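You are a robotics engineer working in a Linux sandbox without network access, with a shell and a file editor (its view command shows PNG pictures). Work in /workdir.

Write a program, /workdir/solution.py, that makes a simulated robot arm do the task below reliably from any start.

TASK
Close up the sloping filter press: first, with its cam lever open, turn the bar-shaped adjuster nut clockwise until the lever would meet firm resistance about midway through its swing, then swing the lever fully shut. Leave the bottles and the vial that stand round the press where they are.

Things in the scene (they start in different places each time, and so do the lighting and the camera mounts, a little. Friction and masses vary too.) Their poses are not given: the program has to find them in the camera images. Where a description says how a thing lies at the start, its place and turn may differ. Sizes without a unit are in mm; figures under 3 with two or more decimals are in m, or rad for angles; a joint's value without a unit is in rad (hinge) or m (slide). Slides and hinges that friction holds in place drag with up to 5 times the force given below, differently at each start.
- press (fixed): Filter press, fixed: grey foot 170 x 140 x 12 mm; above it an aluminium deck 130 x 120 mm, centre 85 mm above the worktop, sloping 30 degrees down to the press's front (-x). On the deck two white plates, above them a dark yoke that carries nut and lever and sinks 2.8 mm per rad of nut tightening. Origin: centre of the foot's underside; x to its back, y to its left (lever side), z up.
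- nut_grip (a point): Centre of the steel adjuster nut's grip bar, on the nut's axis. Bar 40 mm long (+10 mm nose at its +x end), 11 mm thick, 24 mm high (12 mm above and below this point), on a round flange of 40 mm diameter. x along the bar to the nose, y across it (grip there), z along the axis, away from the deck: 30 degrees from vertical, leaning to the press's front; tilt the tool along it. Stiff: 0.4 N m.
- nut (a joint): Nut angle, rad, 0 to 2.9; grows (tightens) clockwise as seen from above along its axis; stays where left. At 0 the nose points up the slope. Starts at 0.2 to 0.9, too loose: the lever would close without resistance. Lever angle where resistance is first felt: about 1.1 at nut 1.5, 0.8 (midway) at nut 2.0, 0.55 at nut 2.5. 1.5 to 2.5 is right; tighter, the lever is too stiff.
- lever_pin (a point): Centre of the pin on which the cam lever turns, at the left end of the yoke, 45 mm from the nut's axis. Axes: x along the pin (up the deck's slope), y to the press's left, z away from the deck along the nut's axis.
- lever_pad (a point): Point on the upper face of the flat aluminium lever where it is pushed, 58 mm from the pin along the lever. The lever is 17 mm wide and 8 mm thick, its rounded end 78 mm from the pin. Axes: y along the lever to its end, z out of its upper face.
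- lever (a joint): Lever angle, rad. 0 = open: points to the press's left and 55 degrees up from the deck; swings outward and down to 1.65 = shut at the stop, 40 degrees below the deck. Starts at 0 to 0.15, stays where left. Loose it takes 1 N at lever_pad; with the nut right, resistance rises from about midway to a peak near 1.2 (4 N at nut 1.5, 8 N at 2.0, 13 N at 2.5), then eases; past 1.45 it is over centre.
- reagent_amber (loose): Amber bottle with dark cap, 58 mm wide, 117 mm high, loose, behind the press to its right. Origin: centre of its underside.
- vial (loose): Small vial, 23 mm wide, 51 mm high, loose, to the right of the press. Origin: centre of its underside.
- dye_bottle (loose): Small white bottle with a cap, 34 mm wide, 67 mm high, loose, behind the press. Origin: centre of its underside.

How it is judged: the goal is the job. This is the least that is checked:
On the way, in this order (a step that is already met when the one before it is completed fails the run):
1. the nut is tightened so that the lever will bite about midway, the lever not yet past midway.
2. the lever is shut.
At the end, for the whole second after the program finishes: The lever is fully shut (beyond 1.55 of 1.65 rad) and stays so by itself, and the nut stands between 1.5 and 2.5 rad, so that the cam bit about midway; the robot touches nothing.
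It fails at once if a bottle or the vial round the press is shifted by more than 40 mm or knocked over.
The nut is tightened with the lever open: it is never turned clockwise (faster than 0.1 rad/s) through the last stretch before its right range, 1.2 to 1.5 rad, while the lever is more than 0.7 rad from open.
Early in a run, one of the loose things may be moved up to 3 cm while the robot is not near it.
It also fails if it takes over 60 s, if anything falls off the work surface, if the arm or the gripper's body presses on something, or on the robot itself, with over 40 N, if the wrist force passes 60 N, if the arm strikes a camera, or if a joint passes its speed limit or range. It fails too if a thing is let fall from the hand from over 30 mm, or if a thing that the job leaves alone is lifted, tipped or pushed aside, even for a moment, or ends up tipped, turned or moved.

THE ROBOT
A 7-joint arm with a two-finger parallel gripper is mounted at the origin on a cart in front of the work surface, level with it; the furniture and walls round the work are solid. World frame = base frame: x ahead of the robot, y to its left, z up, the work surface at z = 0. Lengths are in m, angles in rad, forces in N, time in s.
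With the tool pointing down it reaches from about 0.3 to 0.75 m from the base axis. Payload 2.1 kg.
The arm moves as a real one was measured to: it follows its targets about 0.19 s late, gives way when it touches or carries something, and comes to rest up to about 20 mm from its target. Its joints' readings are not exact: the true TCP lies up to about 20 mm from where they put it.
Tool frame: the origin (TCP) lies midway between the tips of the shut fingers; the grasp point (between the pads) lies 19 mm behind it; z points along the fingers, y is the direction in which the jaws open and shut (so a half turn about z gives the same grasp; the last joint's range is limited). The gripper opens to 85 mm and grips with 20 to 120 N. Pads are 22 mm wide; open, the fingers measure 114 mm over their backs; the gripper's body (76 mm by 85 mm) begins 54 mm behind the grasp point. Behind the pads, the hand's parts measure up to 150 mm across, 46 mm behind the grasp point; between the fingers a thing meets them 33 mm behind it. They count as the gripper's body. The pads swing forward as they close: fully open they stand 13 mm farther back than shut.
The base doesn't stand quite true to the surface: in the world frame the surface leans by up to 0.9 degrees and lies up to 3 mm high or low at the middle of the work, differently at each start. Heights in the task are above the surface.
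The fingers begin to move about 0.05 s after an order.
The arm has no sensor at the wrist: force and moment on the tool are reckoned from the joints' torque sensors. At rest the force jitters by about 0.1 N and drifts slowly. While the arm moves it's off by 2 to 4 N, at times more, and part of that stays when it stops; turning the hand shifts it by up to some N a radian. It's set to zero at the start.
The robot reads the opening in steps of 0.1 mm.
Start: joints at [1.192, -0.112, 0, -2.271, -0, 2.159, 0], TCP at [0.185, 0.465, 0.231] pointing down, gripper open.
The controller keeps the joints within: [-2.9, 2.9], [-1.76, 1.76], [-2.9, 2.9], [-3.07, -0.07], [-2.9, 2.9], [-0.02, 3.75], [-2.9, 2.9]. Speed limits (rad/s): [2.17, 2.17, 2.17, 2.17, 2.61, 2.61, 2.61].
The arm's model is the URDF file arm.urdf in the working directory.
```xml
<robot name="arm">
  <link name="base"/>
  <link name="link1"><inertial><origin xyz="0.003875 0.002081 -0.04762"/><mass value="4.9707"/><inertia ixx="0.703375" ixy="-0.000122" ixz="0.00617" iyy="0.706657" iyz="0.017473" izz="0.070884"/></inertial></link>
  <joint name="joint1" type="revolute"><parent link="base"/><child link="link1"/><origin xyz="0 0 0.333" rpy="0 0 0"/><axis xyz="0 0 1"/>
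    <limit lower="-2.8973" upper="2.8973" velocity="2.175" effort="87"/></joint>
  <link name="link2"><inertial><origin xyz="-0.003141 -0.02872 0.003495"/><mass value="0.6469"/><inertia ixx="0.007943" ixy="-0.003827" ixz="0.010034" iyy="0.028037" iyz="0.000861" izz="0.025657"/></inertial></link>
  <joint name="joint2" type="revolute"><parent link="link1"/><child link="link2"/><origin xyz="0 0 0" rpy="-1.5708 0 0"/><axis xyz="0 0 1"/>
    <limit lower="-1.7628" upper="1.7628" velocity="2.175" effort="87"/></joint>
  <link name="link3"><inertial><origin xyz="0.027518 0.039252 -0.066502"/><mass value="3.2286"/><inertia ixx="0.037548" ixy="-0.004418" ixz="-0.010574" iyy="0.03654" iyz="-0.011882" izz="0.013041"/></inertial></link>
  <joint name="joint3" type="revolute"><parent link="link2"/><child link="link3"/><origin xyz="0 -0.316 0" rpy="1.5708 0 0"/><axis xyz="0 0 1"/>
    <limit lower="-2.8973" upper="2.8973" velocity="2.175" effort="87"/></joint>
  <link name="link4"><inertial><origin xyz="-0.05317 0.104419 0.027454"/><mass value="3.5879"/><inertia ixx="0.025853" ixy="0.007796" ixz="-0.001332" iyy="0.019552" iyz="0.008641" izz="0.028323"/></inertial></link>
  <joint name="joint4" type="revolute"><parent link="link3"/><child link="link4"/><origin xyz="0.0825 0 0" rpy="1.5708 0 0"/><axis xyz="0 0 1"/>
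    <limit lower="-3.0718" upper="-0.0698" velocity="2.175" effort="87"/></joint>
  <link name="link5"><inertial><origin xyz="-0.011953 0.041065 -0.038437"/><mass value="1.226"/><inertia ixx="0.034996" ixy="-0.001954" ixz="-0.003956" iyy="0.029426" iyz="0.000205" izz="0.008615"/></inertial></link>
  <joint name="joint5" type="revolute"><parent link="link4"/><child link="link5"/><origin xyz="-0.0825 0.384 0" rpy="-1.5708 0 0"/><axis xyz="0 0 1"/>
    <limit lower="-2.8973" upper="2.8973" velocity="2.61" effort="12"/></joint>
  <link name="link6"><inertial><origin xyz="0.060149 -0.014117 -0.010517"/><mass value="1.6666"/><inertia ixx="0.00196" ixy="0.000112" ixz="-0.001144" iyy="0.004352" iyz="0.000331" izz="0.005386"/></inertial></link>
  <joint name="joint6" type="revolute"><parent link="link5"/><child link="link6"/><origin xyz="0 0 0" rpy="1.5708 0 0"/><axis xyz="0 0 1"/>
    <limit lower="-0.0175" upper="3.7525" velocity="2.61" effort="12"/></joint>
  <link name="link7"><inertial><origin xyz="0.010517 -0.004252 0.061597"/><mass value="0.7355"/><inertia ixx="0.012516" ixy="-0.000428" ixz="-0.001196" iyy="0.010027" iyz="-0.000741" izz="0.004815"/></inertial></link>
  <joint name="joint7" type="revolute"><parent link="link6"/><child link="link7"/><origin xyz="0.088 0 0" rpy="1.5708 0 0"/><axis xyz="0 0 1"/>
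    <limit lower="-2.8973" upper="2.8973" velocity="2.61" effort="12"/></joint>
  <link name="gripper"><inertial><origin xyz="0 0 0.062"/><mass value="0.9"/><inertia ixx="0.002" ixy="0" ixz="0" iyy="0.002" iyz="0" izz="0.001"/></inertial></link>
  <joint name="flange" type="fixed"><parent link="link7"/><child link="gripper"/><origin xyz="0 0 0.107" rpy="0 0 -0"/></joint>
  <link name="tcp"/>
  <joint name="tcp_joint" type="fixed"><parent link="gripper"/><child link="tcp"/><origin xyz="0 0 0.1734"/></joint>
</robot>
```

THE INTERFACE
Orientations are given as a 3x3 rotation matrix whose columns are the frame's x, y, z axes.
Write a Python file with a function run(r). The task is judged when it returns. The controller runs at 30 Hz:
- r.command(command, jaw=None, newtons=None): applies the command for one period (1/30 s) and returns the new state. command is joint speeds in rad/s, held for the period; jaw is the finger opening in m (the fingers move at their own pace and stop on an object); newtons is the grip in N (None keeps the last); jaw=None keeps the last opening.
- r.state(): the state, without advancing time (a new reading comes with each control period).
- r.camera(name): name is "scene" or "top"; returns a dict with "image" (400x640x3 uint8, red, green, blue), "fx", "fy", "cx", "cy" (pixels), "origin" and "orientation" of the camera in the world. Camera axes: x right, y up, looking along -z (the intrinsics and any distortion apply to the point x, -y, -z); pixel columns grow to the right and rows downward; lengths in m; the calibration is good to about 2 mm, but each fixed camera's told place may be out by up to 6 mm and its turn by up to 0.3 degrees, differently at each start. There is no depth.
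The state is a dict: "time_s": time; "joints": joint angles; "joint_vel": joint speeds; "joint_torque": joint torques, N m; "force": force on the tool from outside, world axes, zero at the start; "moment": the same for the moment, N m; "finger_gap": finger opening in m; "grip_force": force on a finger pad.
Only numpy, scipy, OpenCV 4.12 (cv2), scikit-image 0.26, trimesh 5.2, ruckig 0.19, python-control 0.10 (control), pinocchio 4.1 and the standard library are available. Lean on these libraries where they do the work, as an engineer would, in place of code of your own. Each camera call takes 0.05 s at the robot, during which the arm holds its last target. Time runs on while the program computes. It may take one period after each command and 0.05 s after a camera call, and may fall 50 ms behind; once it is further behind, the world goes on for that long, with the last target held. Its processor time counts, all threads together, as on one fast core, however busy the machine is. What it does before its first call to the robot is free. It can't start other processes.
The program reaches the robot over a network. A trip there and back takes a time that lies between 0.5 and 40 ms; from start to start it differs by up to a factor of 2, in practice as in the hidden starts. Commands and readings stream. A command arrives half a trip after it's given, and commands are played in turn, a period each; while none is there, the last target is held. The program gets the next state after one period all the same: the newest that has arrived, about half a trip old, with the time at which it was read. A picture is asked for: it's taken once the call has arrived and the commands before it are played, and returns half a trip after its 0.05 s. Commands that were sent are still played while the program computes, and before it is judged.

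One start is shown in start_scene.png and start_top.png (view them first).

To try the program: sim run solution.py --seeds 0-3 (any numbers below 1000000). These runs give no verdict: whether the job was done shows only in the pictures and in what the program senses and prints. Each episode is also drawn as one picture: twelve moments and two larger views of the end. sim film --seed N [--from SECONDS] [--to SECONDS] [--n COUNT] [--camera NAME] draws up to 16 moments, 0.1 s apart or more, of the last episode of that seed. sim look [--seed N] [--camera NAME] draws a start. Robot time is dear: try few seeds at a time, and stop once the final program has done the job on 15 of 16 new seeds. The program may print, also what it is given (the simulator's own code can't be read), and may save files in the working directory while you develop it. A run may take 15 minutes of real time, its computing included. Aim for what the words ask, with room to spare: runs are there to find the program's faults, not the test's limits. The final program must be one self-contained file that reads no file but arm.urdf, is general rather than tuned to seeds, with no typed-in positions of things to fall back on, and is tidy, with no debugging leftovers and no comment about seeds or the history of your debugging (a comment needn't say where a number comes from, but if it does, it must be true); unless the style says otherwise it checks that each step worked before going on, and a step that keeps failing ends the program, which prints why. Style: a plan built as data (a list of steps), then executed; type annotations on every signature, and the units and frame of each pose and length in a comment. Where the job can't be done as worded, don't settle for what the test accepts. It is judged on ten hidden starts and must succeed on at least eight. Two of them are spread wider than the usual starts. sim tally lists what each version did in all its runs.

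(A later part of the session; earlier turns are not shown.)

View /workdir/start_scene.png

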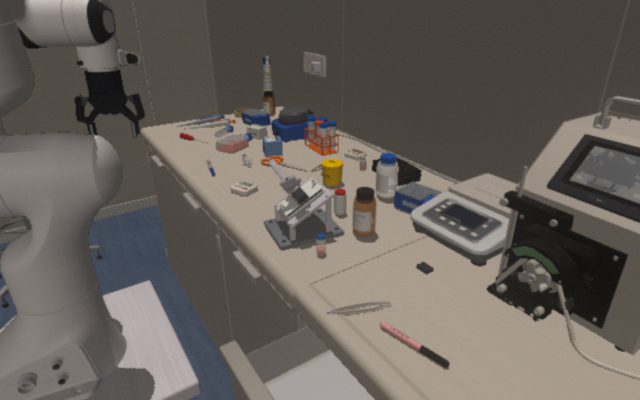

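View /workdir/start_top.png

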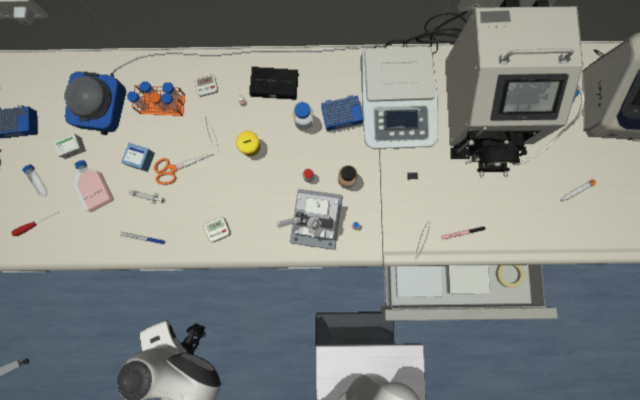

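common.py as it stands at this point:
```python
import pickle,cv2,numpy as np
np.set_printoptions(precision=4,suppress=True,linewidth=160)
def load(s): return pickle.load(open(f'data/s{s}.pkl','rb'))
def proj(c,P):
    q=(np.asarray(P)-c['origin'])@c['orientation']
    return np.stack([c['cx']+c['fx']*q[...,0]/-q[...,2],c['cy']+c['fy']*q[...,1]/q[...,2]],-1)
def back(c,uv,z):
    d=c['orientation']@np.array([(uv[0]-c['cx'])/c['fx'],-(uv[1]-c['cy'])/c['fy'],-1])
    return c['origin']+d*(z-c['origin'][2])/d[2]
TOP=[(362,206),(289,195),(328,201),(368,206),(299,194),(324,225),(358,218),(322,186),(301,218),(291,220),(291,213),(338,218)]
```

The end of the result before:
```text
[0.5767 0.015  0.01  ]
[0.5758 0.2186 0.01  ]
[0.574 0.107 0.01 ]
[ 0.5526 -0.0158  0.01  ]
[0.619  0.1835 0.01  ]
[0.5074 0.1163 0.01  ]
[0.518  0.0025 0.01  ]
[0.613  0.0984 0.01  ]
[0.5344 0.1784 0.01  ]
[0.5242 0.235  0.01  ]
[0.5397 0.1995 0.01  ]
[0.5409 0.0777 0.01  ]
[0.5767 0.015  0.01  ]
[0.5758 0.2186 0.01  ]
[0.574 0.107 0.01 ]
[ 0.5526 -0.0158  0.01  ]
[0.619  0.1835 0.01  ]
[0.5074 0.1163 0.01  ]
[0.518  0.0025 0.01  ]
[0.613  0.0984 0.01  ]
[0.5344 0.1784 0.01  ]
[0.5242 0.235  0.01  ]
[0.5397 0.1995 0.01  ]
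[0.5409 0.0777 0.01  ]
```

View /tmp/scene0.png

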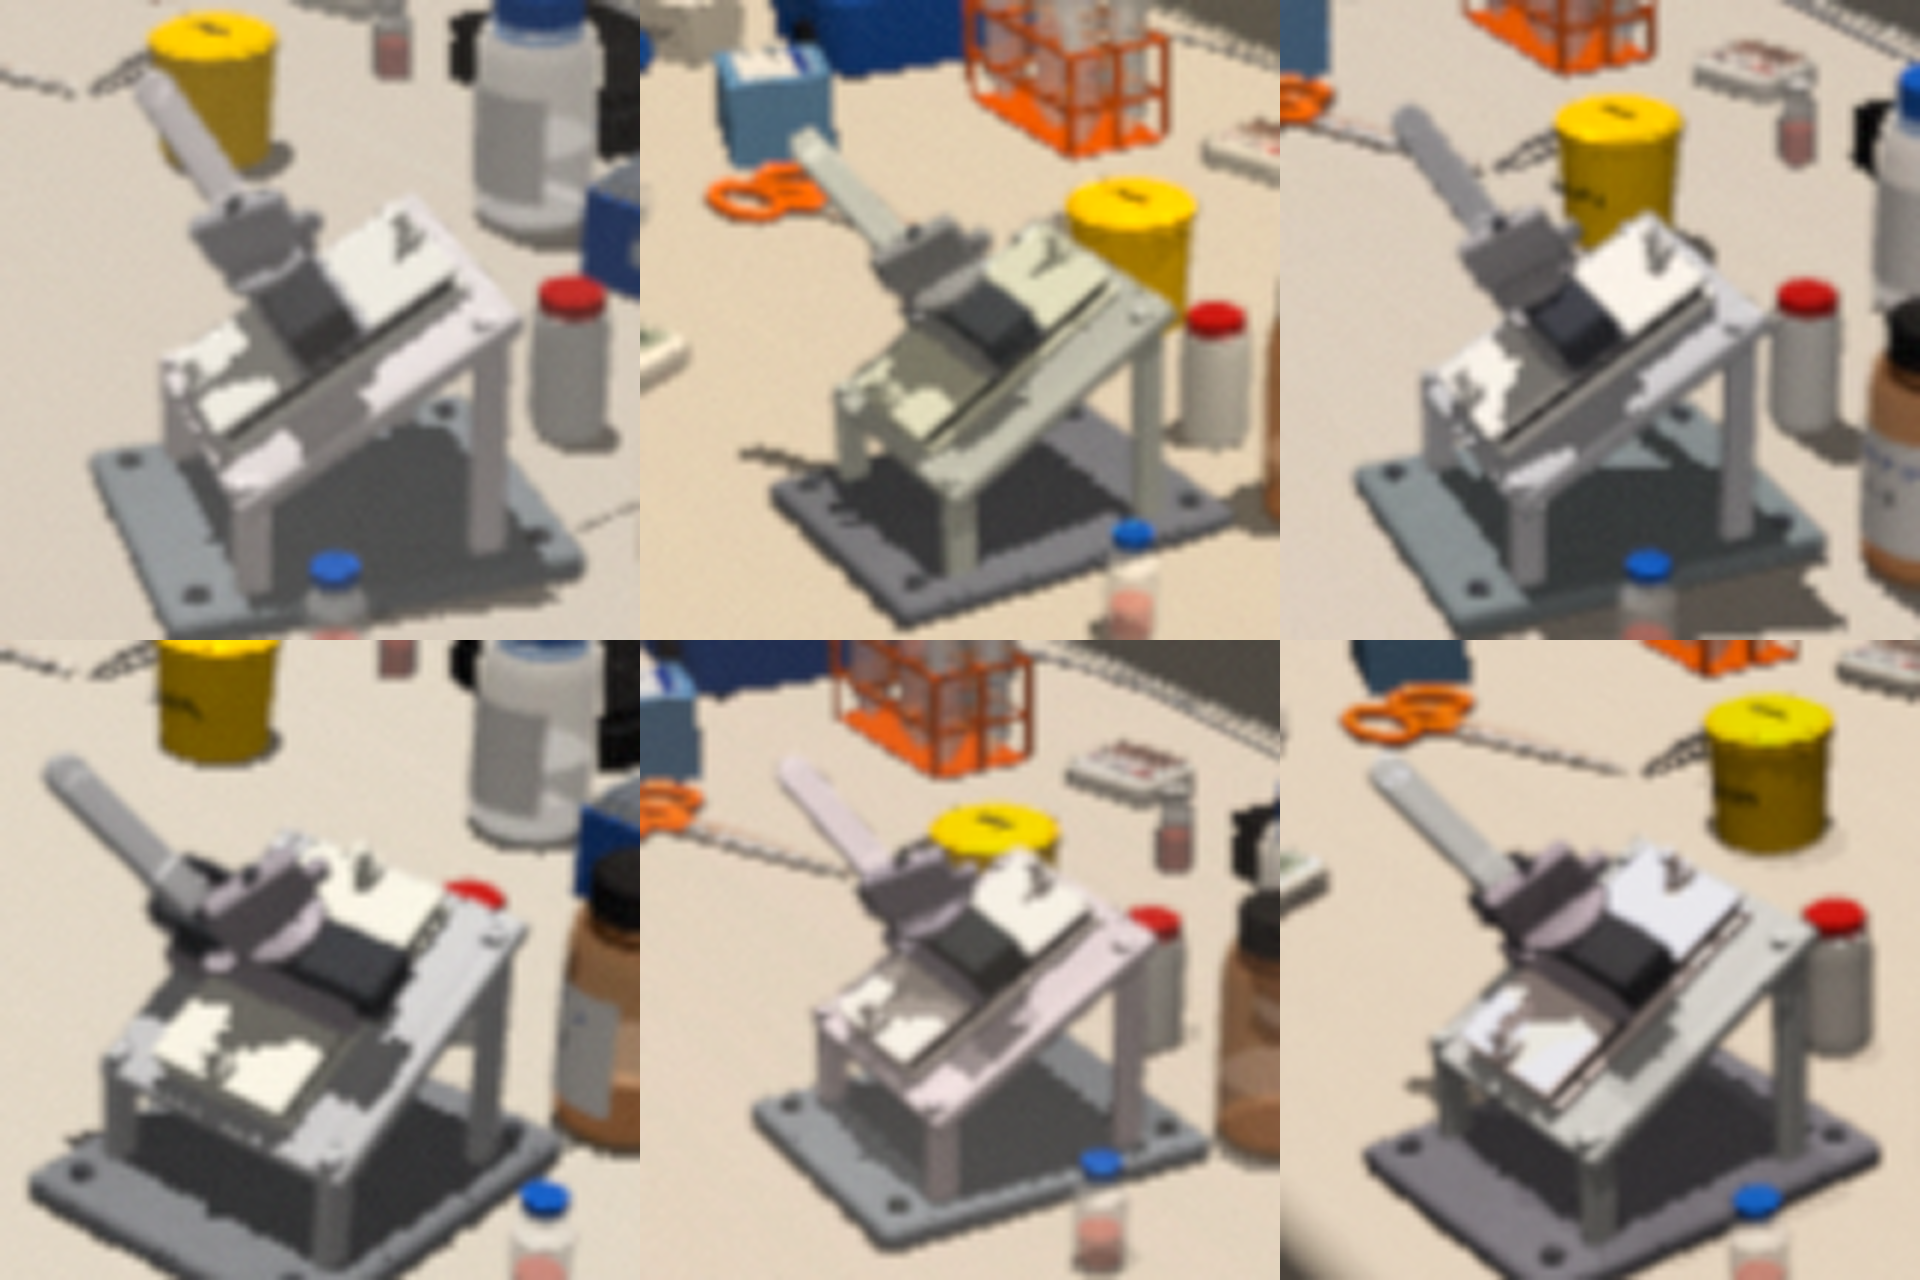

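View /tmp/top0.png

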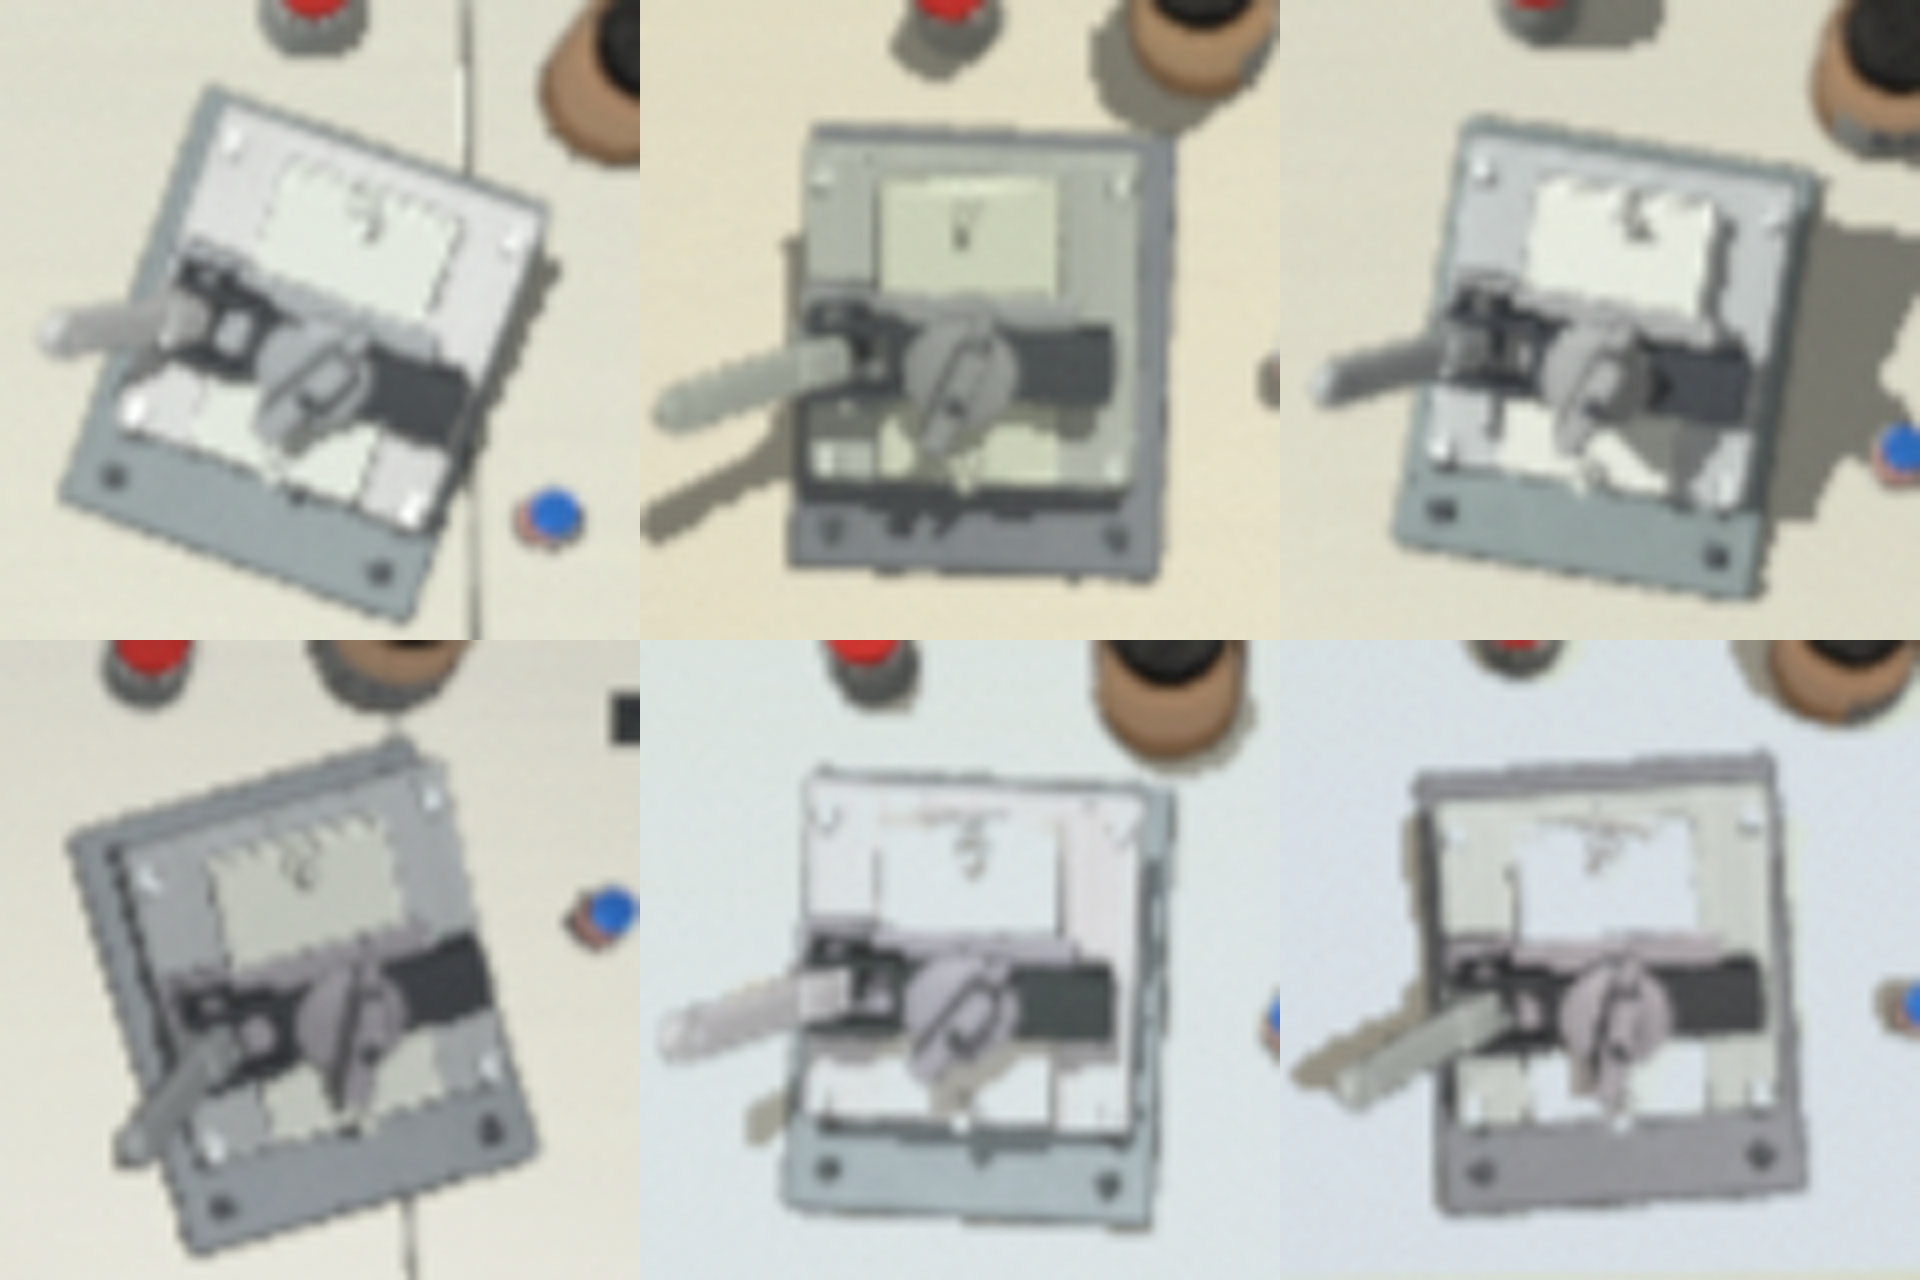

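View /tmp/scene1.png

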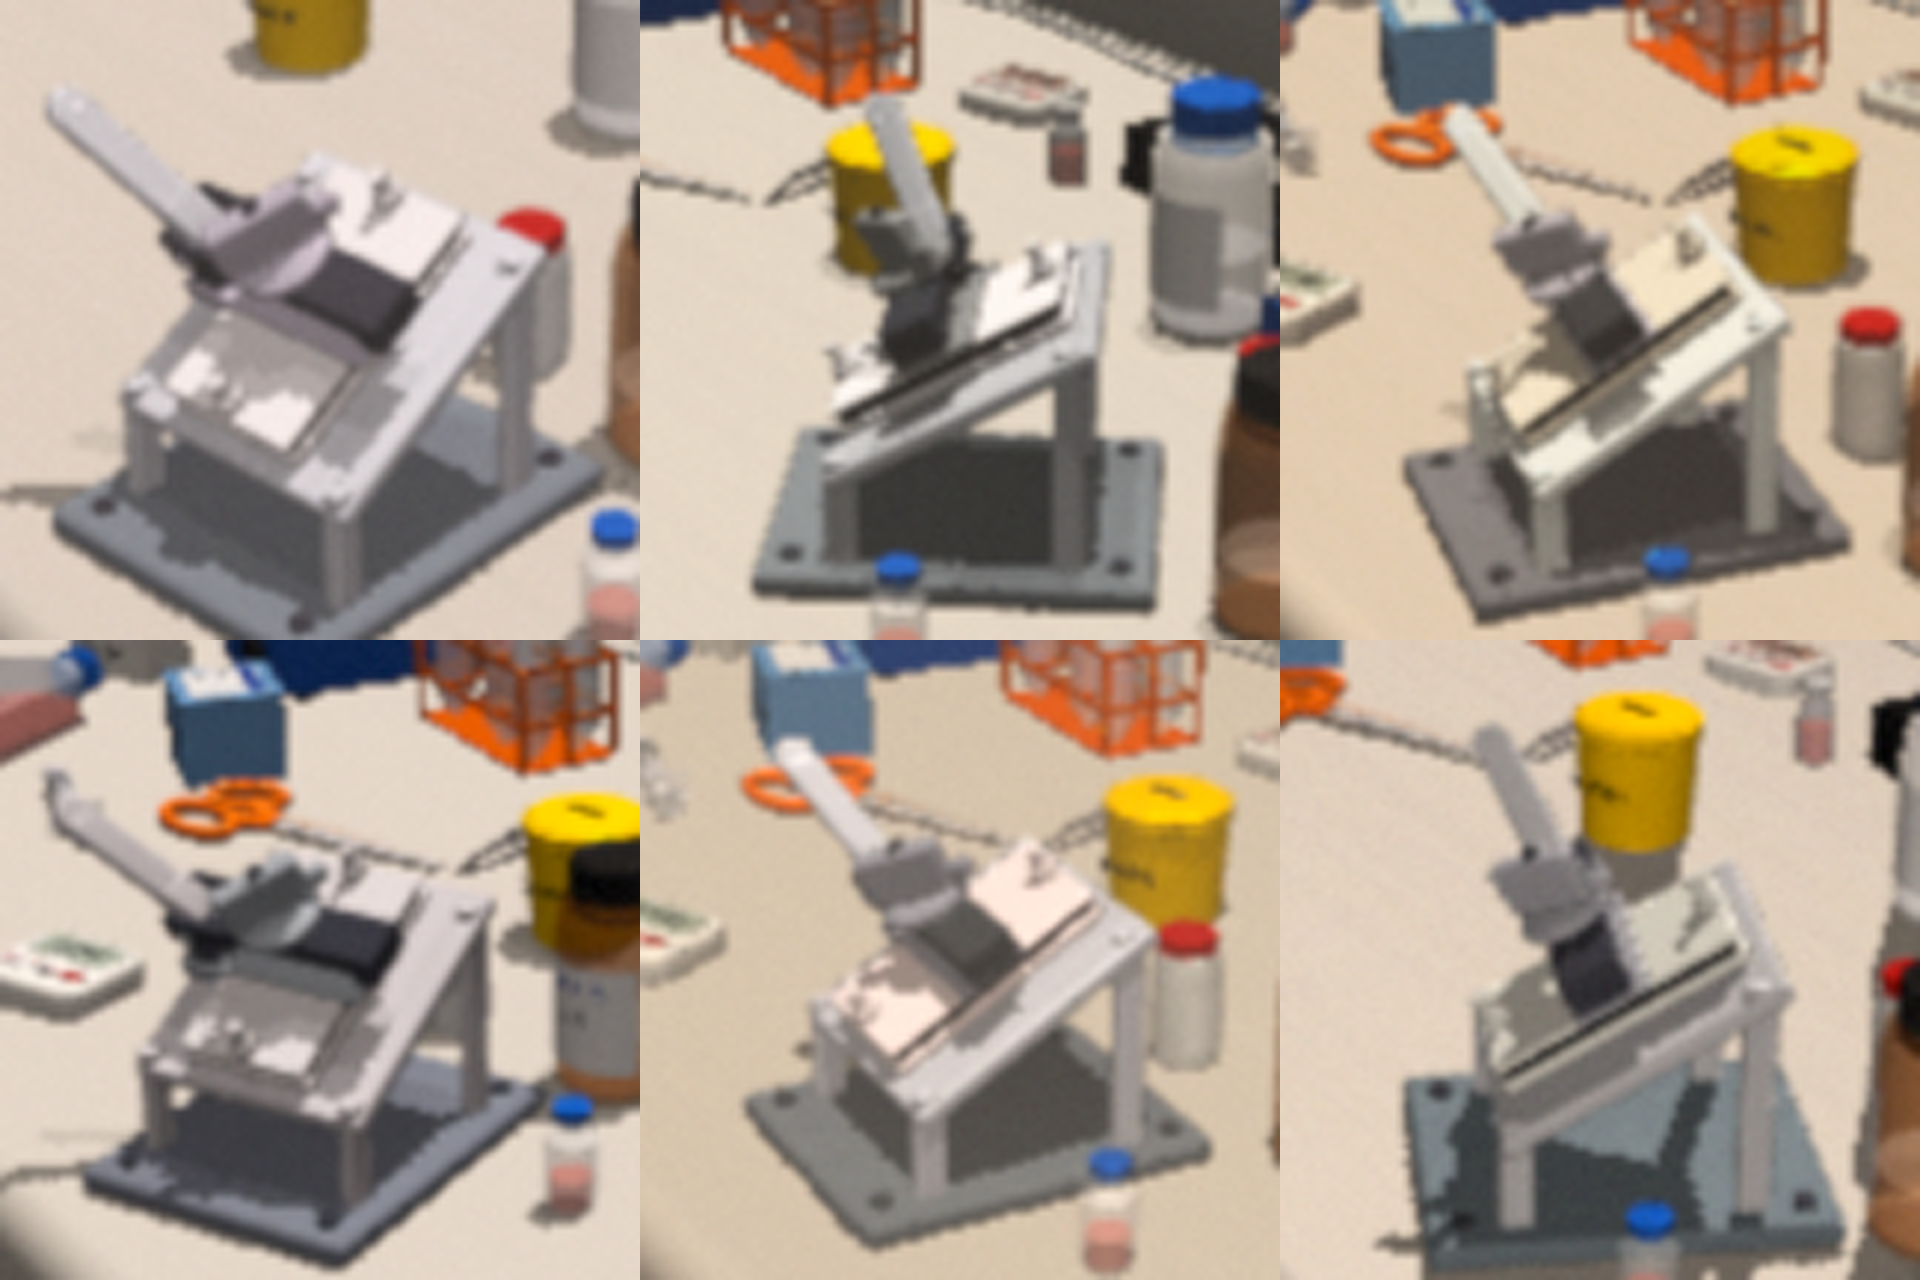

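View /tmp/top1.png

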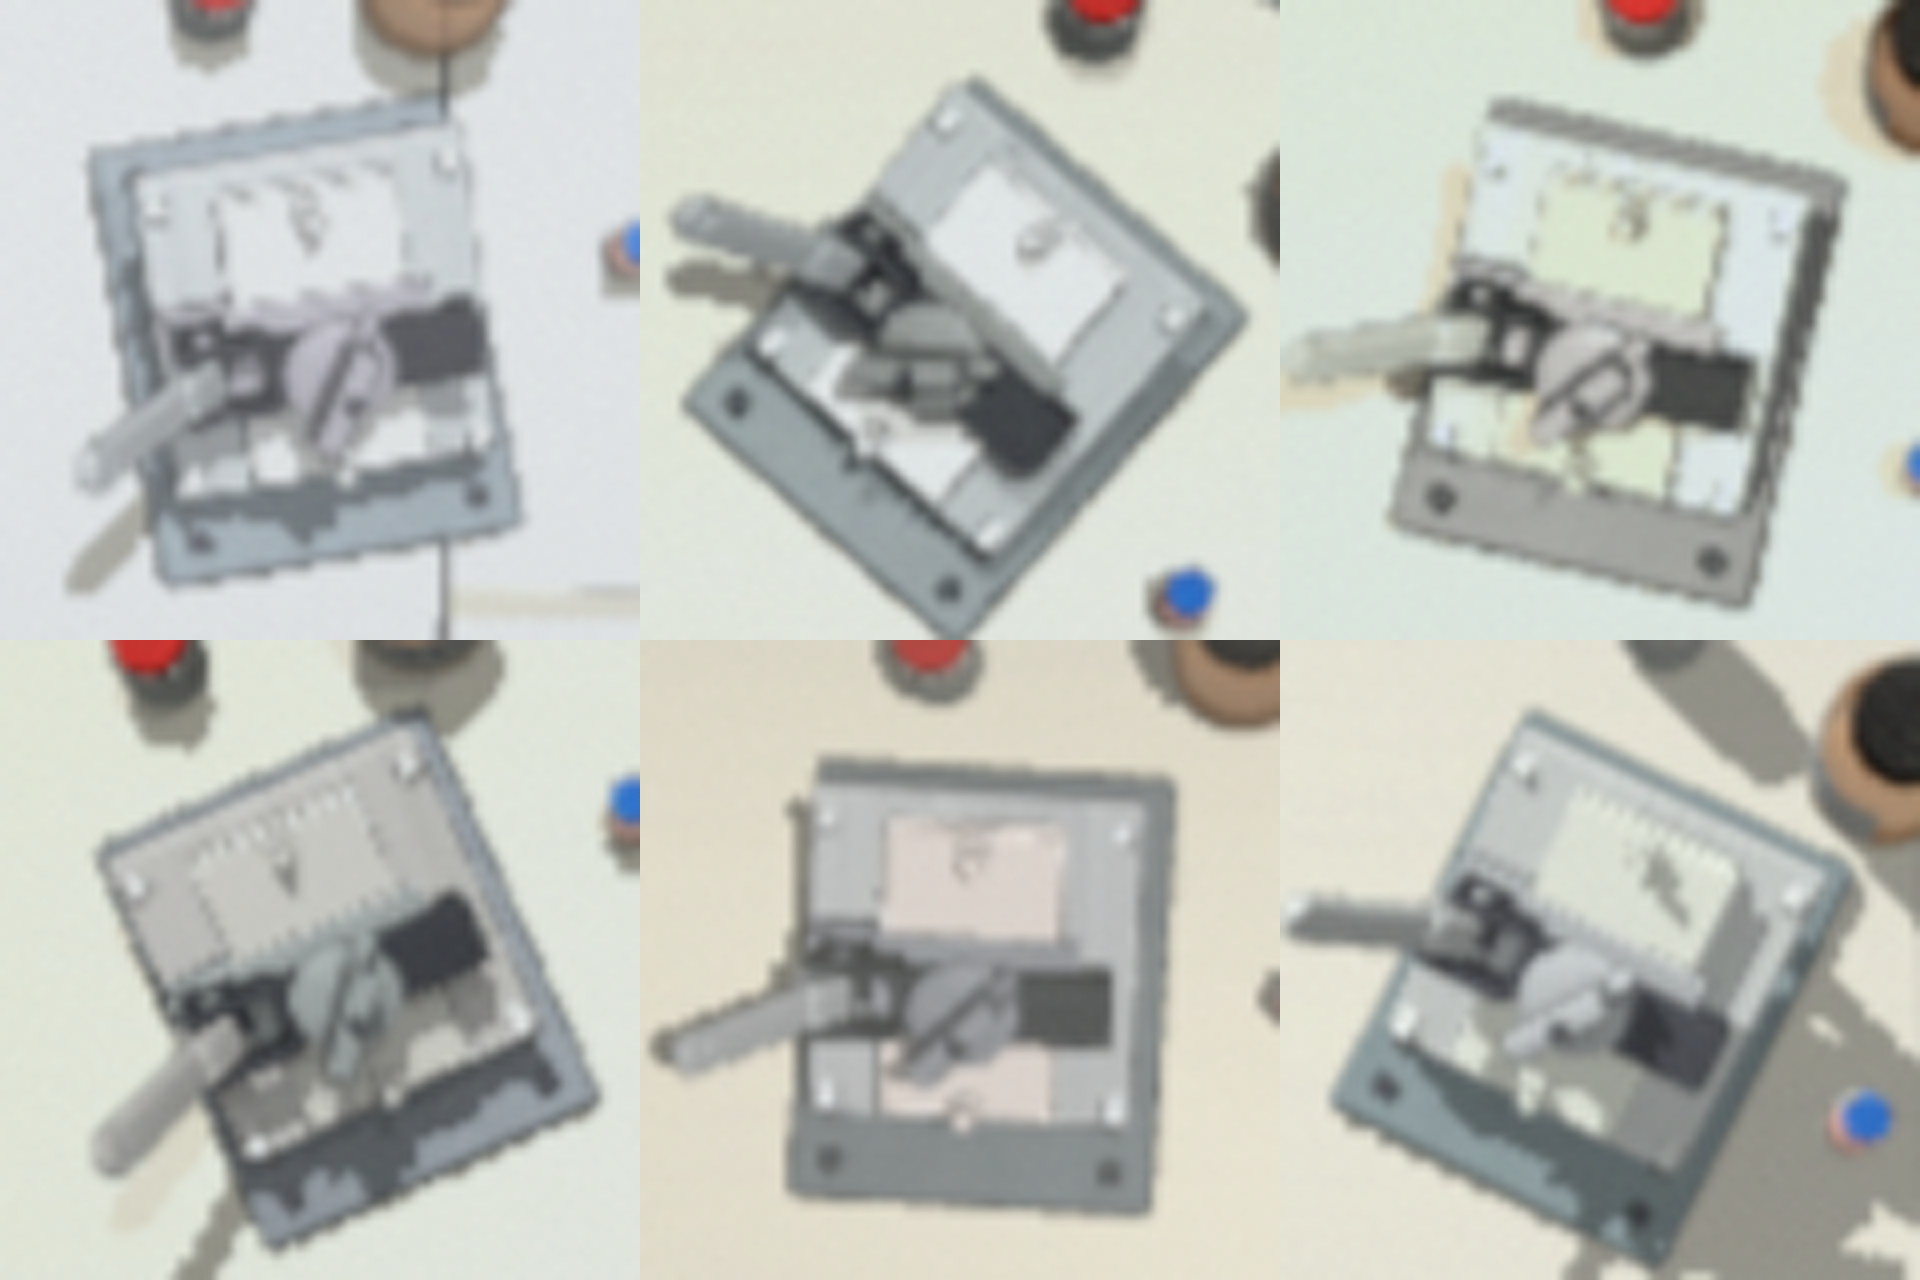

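```bash
cd /workdir; cat > geo.py <<'E'
from common import *
from scipy.spatial.transform import Rotation as Ro
from scipy import ndimage as ndi, optimize as opt
import itertools,sys
def T(p=(0,0,0),rv=(0,0,0)):
    M=np.eye(4);M[:3,:3]=Ro.from_rotvec(rv).as_matrix();M[:3,3]=p;return M
G=dict(dx=0,dtop=0,dbot=-8,legx=48,legx2=-48,legy=50,legw=6,plx=55,ply=33,plz=16,yx=13,yy0=-55,yy1=40,yz0=24,yz1=40,nz=56,pz=38,nx=0)
def boxes(g,nut,lev):
    D=T((g['dx'],0,85),(0,-np.pi/6,0));Y=D@T((g['nx'],0,-2.8*nut))
    B=[(T(),(-85,-70,0),(85,70,12)),(D,(-65,-60,g['dbot']),(65,60,g['dtop'])),(D,(-g['plx'],-g['ply'],g['dtop']),(g['plx'],g['ply'],g['plz'])),
     (Y,(-g['yx'],g['yy0'],g['yz0']),(g['yx'],g['yy1'],g['yz1'])),(Y@T((0,0,g['nz']),(0,0,-nut)),(-20,-5.5,-12),(20,5.5,12)),
     (Y@T((0,45,g['pz']),(np.radians(55)-lev,0,0)),(-8.5,0,-4),(8.5,76,4))]
    w=g['legw']
    for x in(g['legx'],g['legx2']):
        for y in(g['legy'],-g['legy']):B.append((T((x,y,0)),(-w,-w,12),(w,w,78+(x-g['dx'])*.577)))
    return [(M,np.array(a,float),np.array(b,float)) for M,a,b in B]
def edges(B,ns=None):
    P=[];Dn=[];ID=[];N=[]
    for k,(M,a,b) in enumerate(B):
        for ax in range(3):
            o=[i for i in range(3) if i!=ax]
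            n=max(1,int((b[ax]-a[ax])/4)) if ns is None else ns[len(N)];N.append(n)
            for u,v in itertools.product((a,b),repeat=2):
                p=np.zeros((n,3));p[:,ax]=a[ax]+(np.arange(n)+.5)/n*(b[ax]-a[ax]);p[:,o[0]]=u[o[0]];p[:,o[1]]=v[o[1]]
                P.append(p@M[:3,:3].T+M[:3,3]);Dn.append(np.tile(M[:3,ax],(n,1)));ID+=[k]*n
    return np.vstack(P),np.vstack(Dn),np.array(ID),N
def visible(B,P,eye):
    vis=np.ones(len(P),bool)
    for M,a,b in B:
        p=(P-M[:3,3])@M[:3,:3];d=(eye-M[:3,3])@M[:3,:3]-p
        t0=(a+.1-p)/d;t1=(b-.1-p)/d
        lo=np.minimum(t0,t1).max(1);hi=np.maximum(t0,t1).min(1)
        vis&=~((lo<hi)&(hi>0))
    return vis
def pose(x,n): 
    # x: x y z yaw nut lever, scene sideways shift, tilt x, tilt y
    M=T(x[:3],(x[7]/100,x[8]/100,0))@T(rv=(0,0,x[3]/100))
    if n=='scene':M[:3,3]+=x[6]*np.array([.82,-.57,0])
    return M
class S:
    def __init__(s,k,x):
        s.d=load(k);s.x=np.array(x,float);s.g={}
        for n in('scene','top'):
            im=np.log((s.d[n]['image'].astype(np.float32)+s.d[n+'2']['image'])/2+15)
            for sg in(2,1.2,.7):
                s.g[n,sg]=np.dstack([ndi.gaussian_filter(im,(sg,sg,0),order=o)*sg for o in((0,1,0),(1,0,0))])
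    def prep(s,g):
        B=boxes(g,s.x[4]/20,s.x[5]/60);P,D,s.id,s.ns=edges(B)
        s.vis={n:visible(B,P,(np.linalg.inv(pose(s.x,n))@np.r_[s.d[n]['origin']*1000,1])[:3]) for n in('scene','top')}
    def uv(s,g,x):
        P,D,_,_=edges(boxes(g,x[4]/20,x[5]/60),s.ns)
        for n in('scene','top'):
            M=pose(x,n);v=s.vis[n];p=(P[v]@M[:3,:3].T+M[:3,3])/1000
            a=proj(s.d[n],p);t=proj(s.d[n],p+D[v]@M[:3,:3].T*.003)-a
            yield n,a,t
    def score(s,g,x,sg):
        tot=0
        for n,a,t in s.uv(g,x):
            L=np.linalg.norm(t,axis=1);t=t/L[:,None]
            gr=np.stack([ndi.map_coordinates(s.g[n,sg][:,:,i],a.T[::-1],order=1) for i in range(6)],1)
            e=np.sqrt(((gr[:,:3]*t[:,1:]-gr[:,3:]*t[:,:1])**2).mean(1))
            tot+=(L*e/(e+.08)).sum()
        return tot
    def fit(s,g,sg,idx):
        s.prep(g)
        def f(z):
            x=s.x.copy();x[idx]+=z;return -s.score(g,x,sg)+.02*(x[2]**2+x[6]**2)+.5*(x[7]**2+x[8]**2)
        r=opt.minimize(f,np.zeros(len(idx)),method='L-BFGS-B',options=dict(eps=.1,maxiter=25));s.x[idx]+=r.x;return -r.fun
def draw(SS,g):
    for n in('scene','top'):
        ims=[]
        for s in SS:
            s.prep(g);c=s.d[n];u,v=proj(c,s.x[:3]/1000+[0,0,.085]).astype(int);h=54 if n=='scene' else 40
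            im=c['image'][v-h:v+h,u-h:u+h,::-1].astype(float);im=np.clip(im*230/np.percentile(im,98),0,255).astype(np.uint8)
            im=cv2.resize(im,(640,640),interpolation=cv2.INTER_CUBIC)
            for m,a,t in s.uv(g,s.x):
                if m==n:
                    for p in (a-[u-h,v-h]+.5)*320/h:cv2.circle(im,tuple(p.astype(int)),2,(0,0,255),-1)
            ims.append(im)
        for k in range(2):cv2.imwrite(f'/tmp/{n}{k}.png',np.vstack([np.hstack(ims[k*6+i*3:k*6+i*3+3]) for i in range(2)]))
if __name__=='__main__':
    yaw=[-19,-1,-10,17,-3,3,9,-42,-13,24,-3,-27];nut=[.45,.5,.3,.65,.7,.3,.7,.9,.6,.85,.85,.5]
    SS=[S(k,[*back(load(k)['top'],TOP[k],.01)[:2]*1000,0,np.radians(yaw[k])*100,nut[k]*20,4,0,0,0]) for k in range(12)]
    g=dict(G);K=list(g)
    for sg in(2,2,1.2,1.2,.7,.7):
        for s in SS:s.fit(g,sg,[0,1,2,3,6] if sg==2 else list(range(9)));s.x[5]=np.clip(s.x[5],0,9)
        for s in SS:s.prep(g)
        z0=np.array([g[k] for k in K],float)
        if sg<2:
            r=opt.minimize(lambda z:-sum(s.score(dict(zip(K,z)),s.x,sg) for s in SS),z0,method='L-BFGS-B',options=dict(eps=.1,maxiter=12))
            g=dict(zip(K,r.x));print(sg,r.fun,{k:round(float(v),1) for k,v in g.items()})
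    for s in SS:print(s.x/[1,1,1,100,20,60,1,100,100])
    pickle.dump((g,[s.x for s in SS]),open('geo.pkl','wb'));draw(SS,g)
E
time python geo.py
```

View /tmp/scene0.png

View /tmp/top0.png

```text
1.2 -9154.863152853557 {'dx': 0.1, 'dtop': -1.8, 'dbot': -1.7, 'legx': 47.3, 'legx2': -48.1, 'legy': 53.0, 'legw': 5.5, 'plx': 54.3, 'ply': 30.6, 'plz': 14.4, 'yx': 15.1, 'yy0': -52.7, 'yy1': 40.5, 'yz0': 30.3, 'yz1': 37.8, 'nz': 56.0, 'pz': 35.9, 'nx': 0.3}
1.2 -9153.526355696087 {'dx': 0.0, 'dtop': -2.0, 'dbot': -2.4, 'legx': 47.3, 'legx2': -48.0, 'legy': 52.7, 'legw': 5.4, 'plx': 55.2, 'ply': 30.5, 'plz': 13.9, 'yx': 15.1, 'yy0': -52.6, 'yy1': 40.9, 'yz0': 30.4, 'yz1': 37.9, 'nz': 56.0, 'pz': 35.8, 'nx': 0.3}
0.7 -8574.996577906191 {'dx': 0.2, 'dtop': -2.1, 'dbot': -2.3, 'legx': 47.5, 'legx2': -48.0, 'legy': 52.5, 'legw': 5.4, 'plx': 54.7, 'ply': 30.6, 'plz': 13.6, 'yx': 14.2, 'yy0': -53.1, 'yy1': 40.4, 'yz0': 31.4, 'yz1': 37.2, 'nz': 56.4, 'pz': 35.6, 'nx': -0.0}
0.7 -8931.320700877472 {'dx': 0.3, 'dtop': -2.1, 'dbot': -2.7, 'legx': 47.6, 'legx2': -47.8, 'legy': 52.6, 'legw': 5.4, 'plx': 54.8, 'ply': 30.7, 'plz': 13.4, 'yx': 14.2, 'yy0': -53.3, 'yy1': 40.1, 'yz0': 31.3, 'yz1': 38.0, 'nz': 61.4, 'pz': 35.6, 'nx': -0.2}
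[577.6322  15.486    3.3405  -0.3378   0.3507   0.0084  -1.687    0.0037   0.0043]
[577.8518 216.604   -1.437   -0.0527   0.4302   0.15     8.9744   0.0024   0.0138]
[574.1035 107.7845  -0.8627  -0.1956   0.2825   0.0587  -9.2016   0.0026  -0.0044]
[553.3113 -15.1085  -2.3169   0.2715   0.7726   0.074   -5.1838  -0.0013  -0.0122]
[621.1282 183.0637   2.8108  -0.082    0.5781   0.15     1.2515  -0.0148   0.0103]
[510.063  116.7507  -2.0063   0.0462   0.2481   0.1393   0.7646   0.0006   0.0011]
[520.2537   3.3218   9.4237   0.1941   0.8617   0.15    -2.3508  -0.0002   0.0097]
[614.606   96.5606  -2.8738  -0.7435   0.8997   0.0343  -2.7912   0.0003   0.0033]
[536.3001 177.494    1.5363  -0.2509   0.569    0.15     2.204   -0.0064   0.0072]
[528.5365 235.6182   1.109    0.4387   0.8565   0.1491  -8.1007  -0.0182   0.0058]
[539.9455 196.8919   8.0894  -0.0896   0.6159   0.1416   2.4943   0.0061   0.0105]
[544.6822  77.9502  -4.6781  -0.4541   0.4491   0.1026   0.4829  -0.0186   0.0141]

real	1m11.925s
user	2m18.760s
sys	0m0.392s
```

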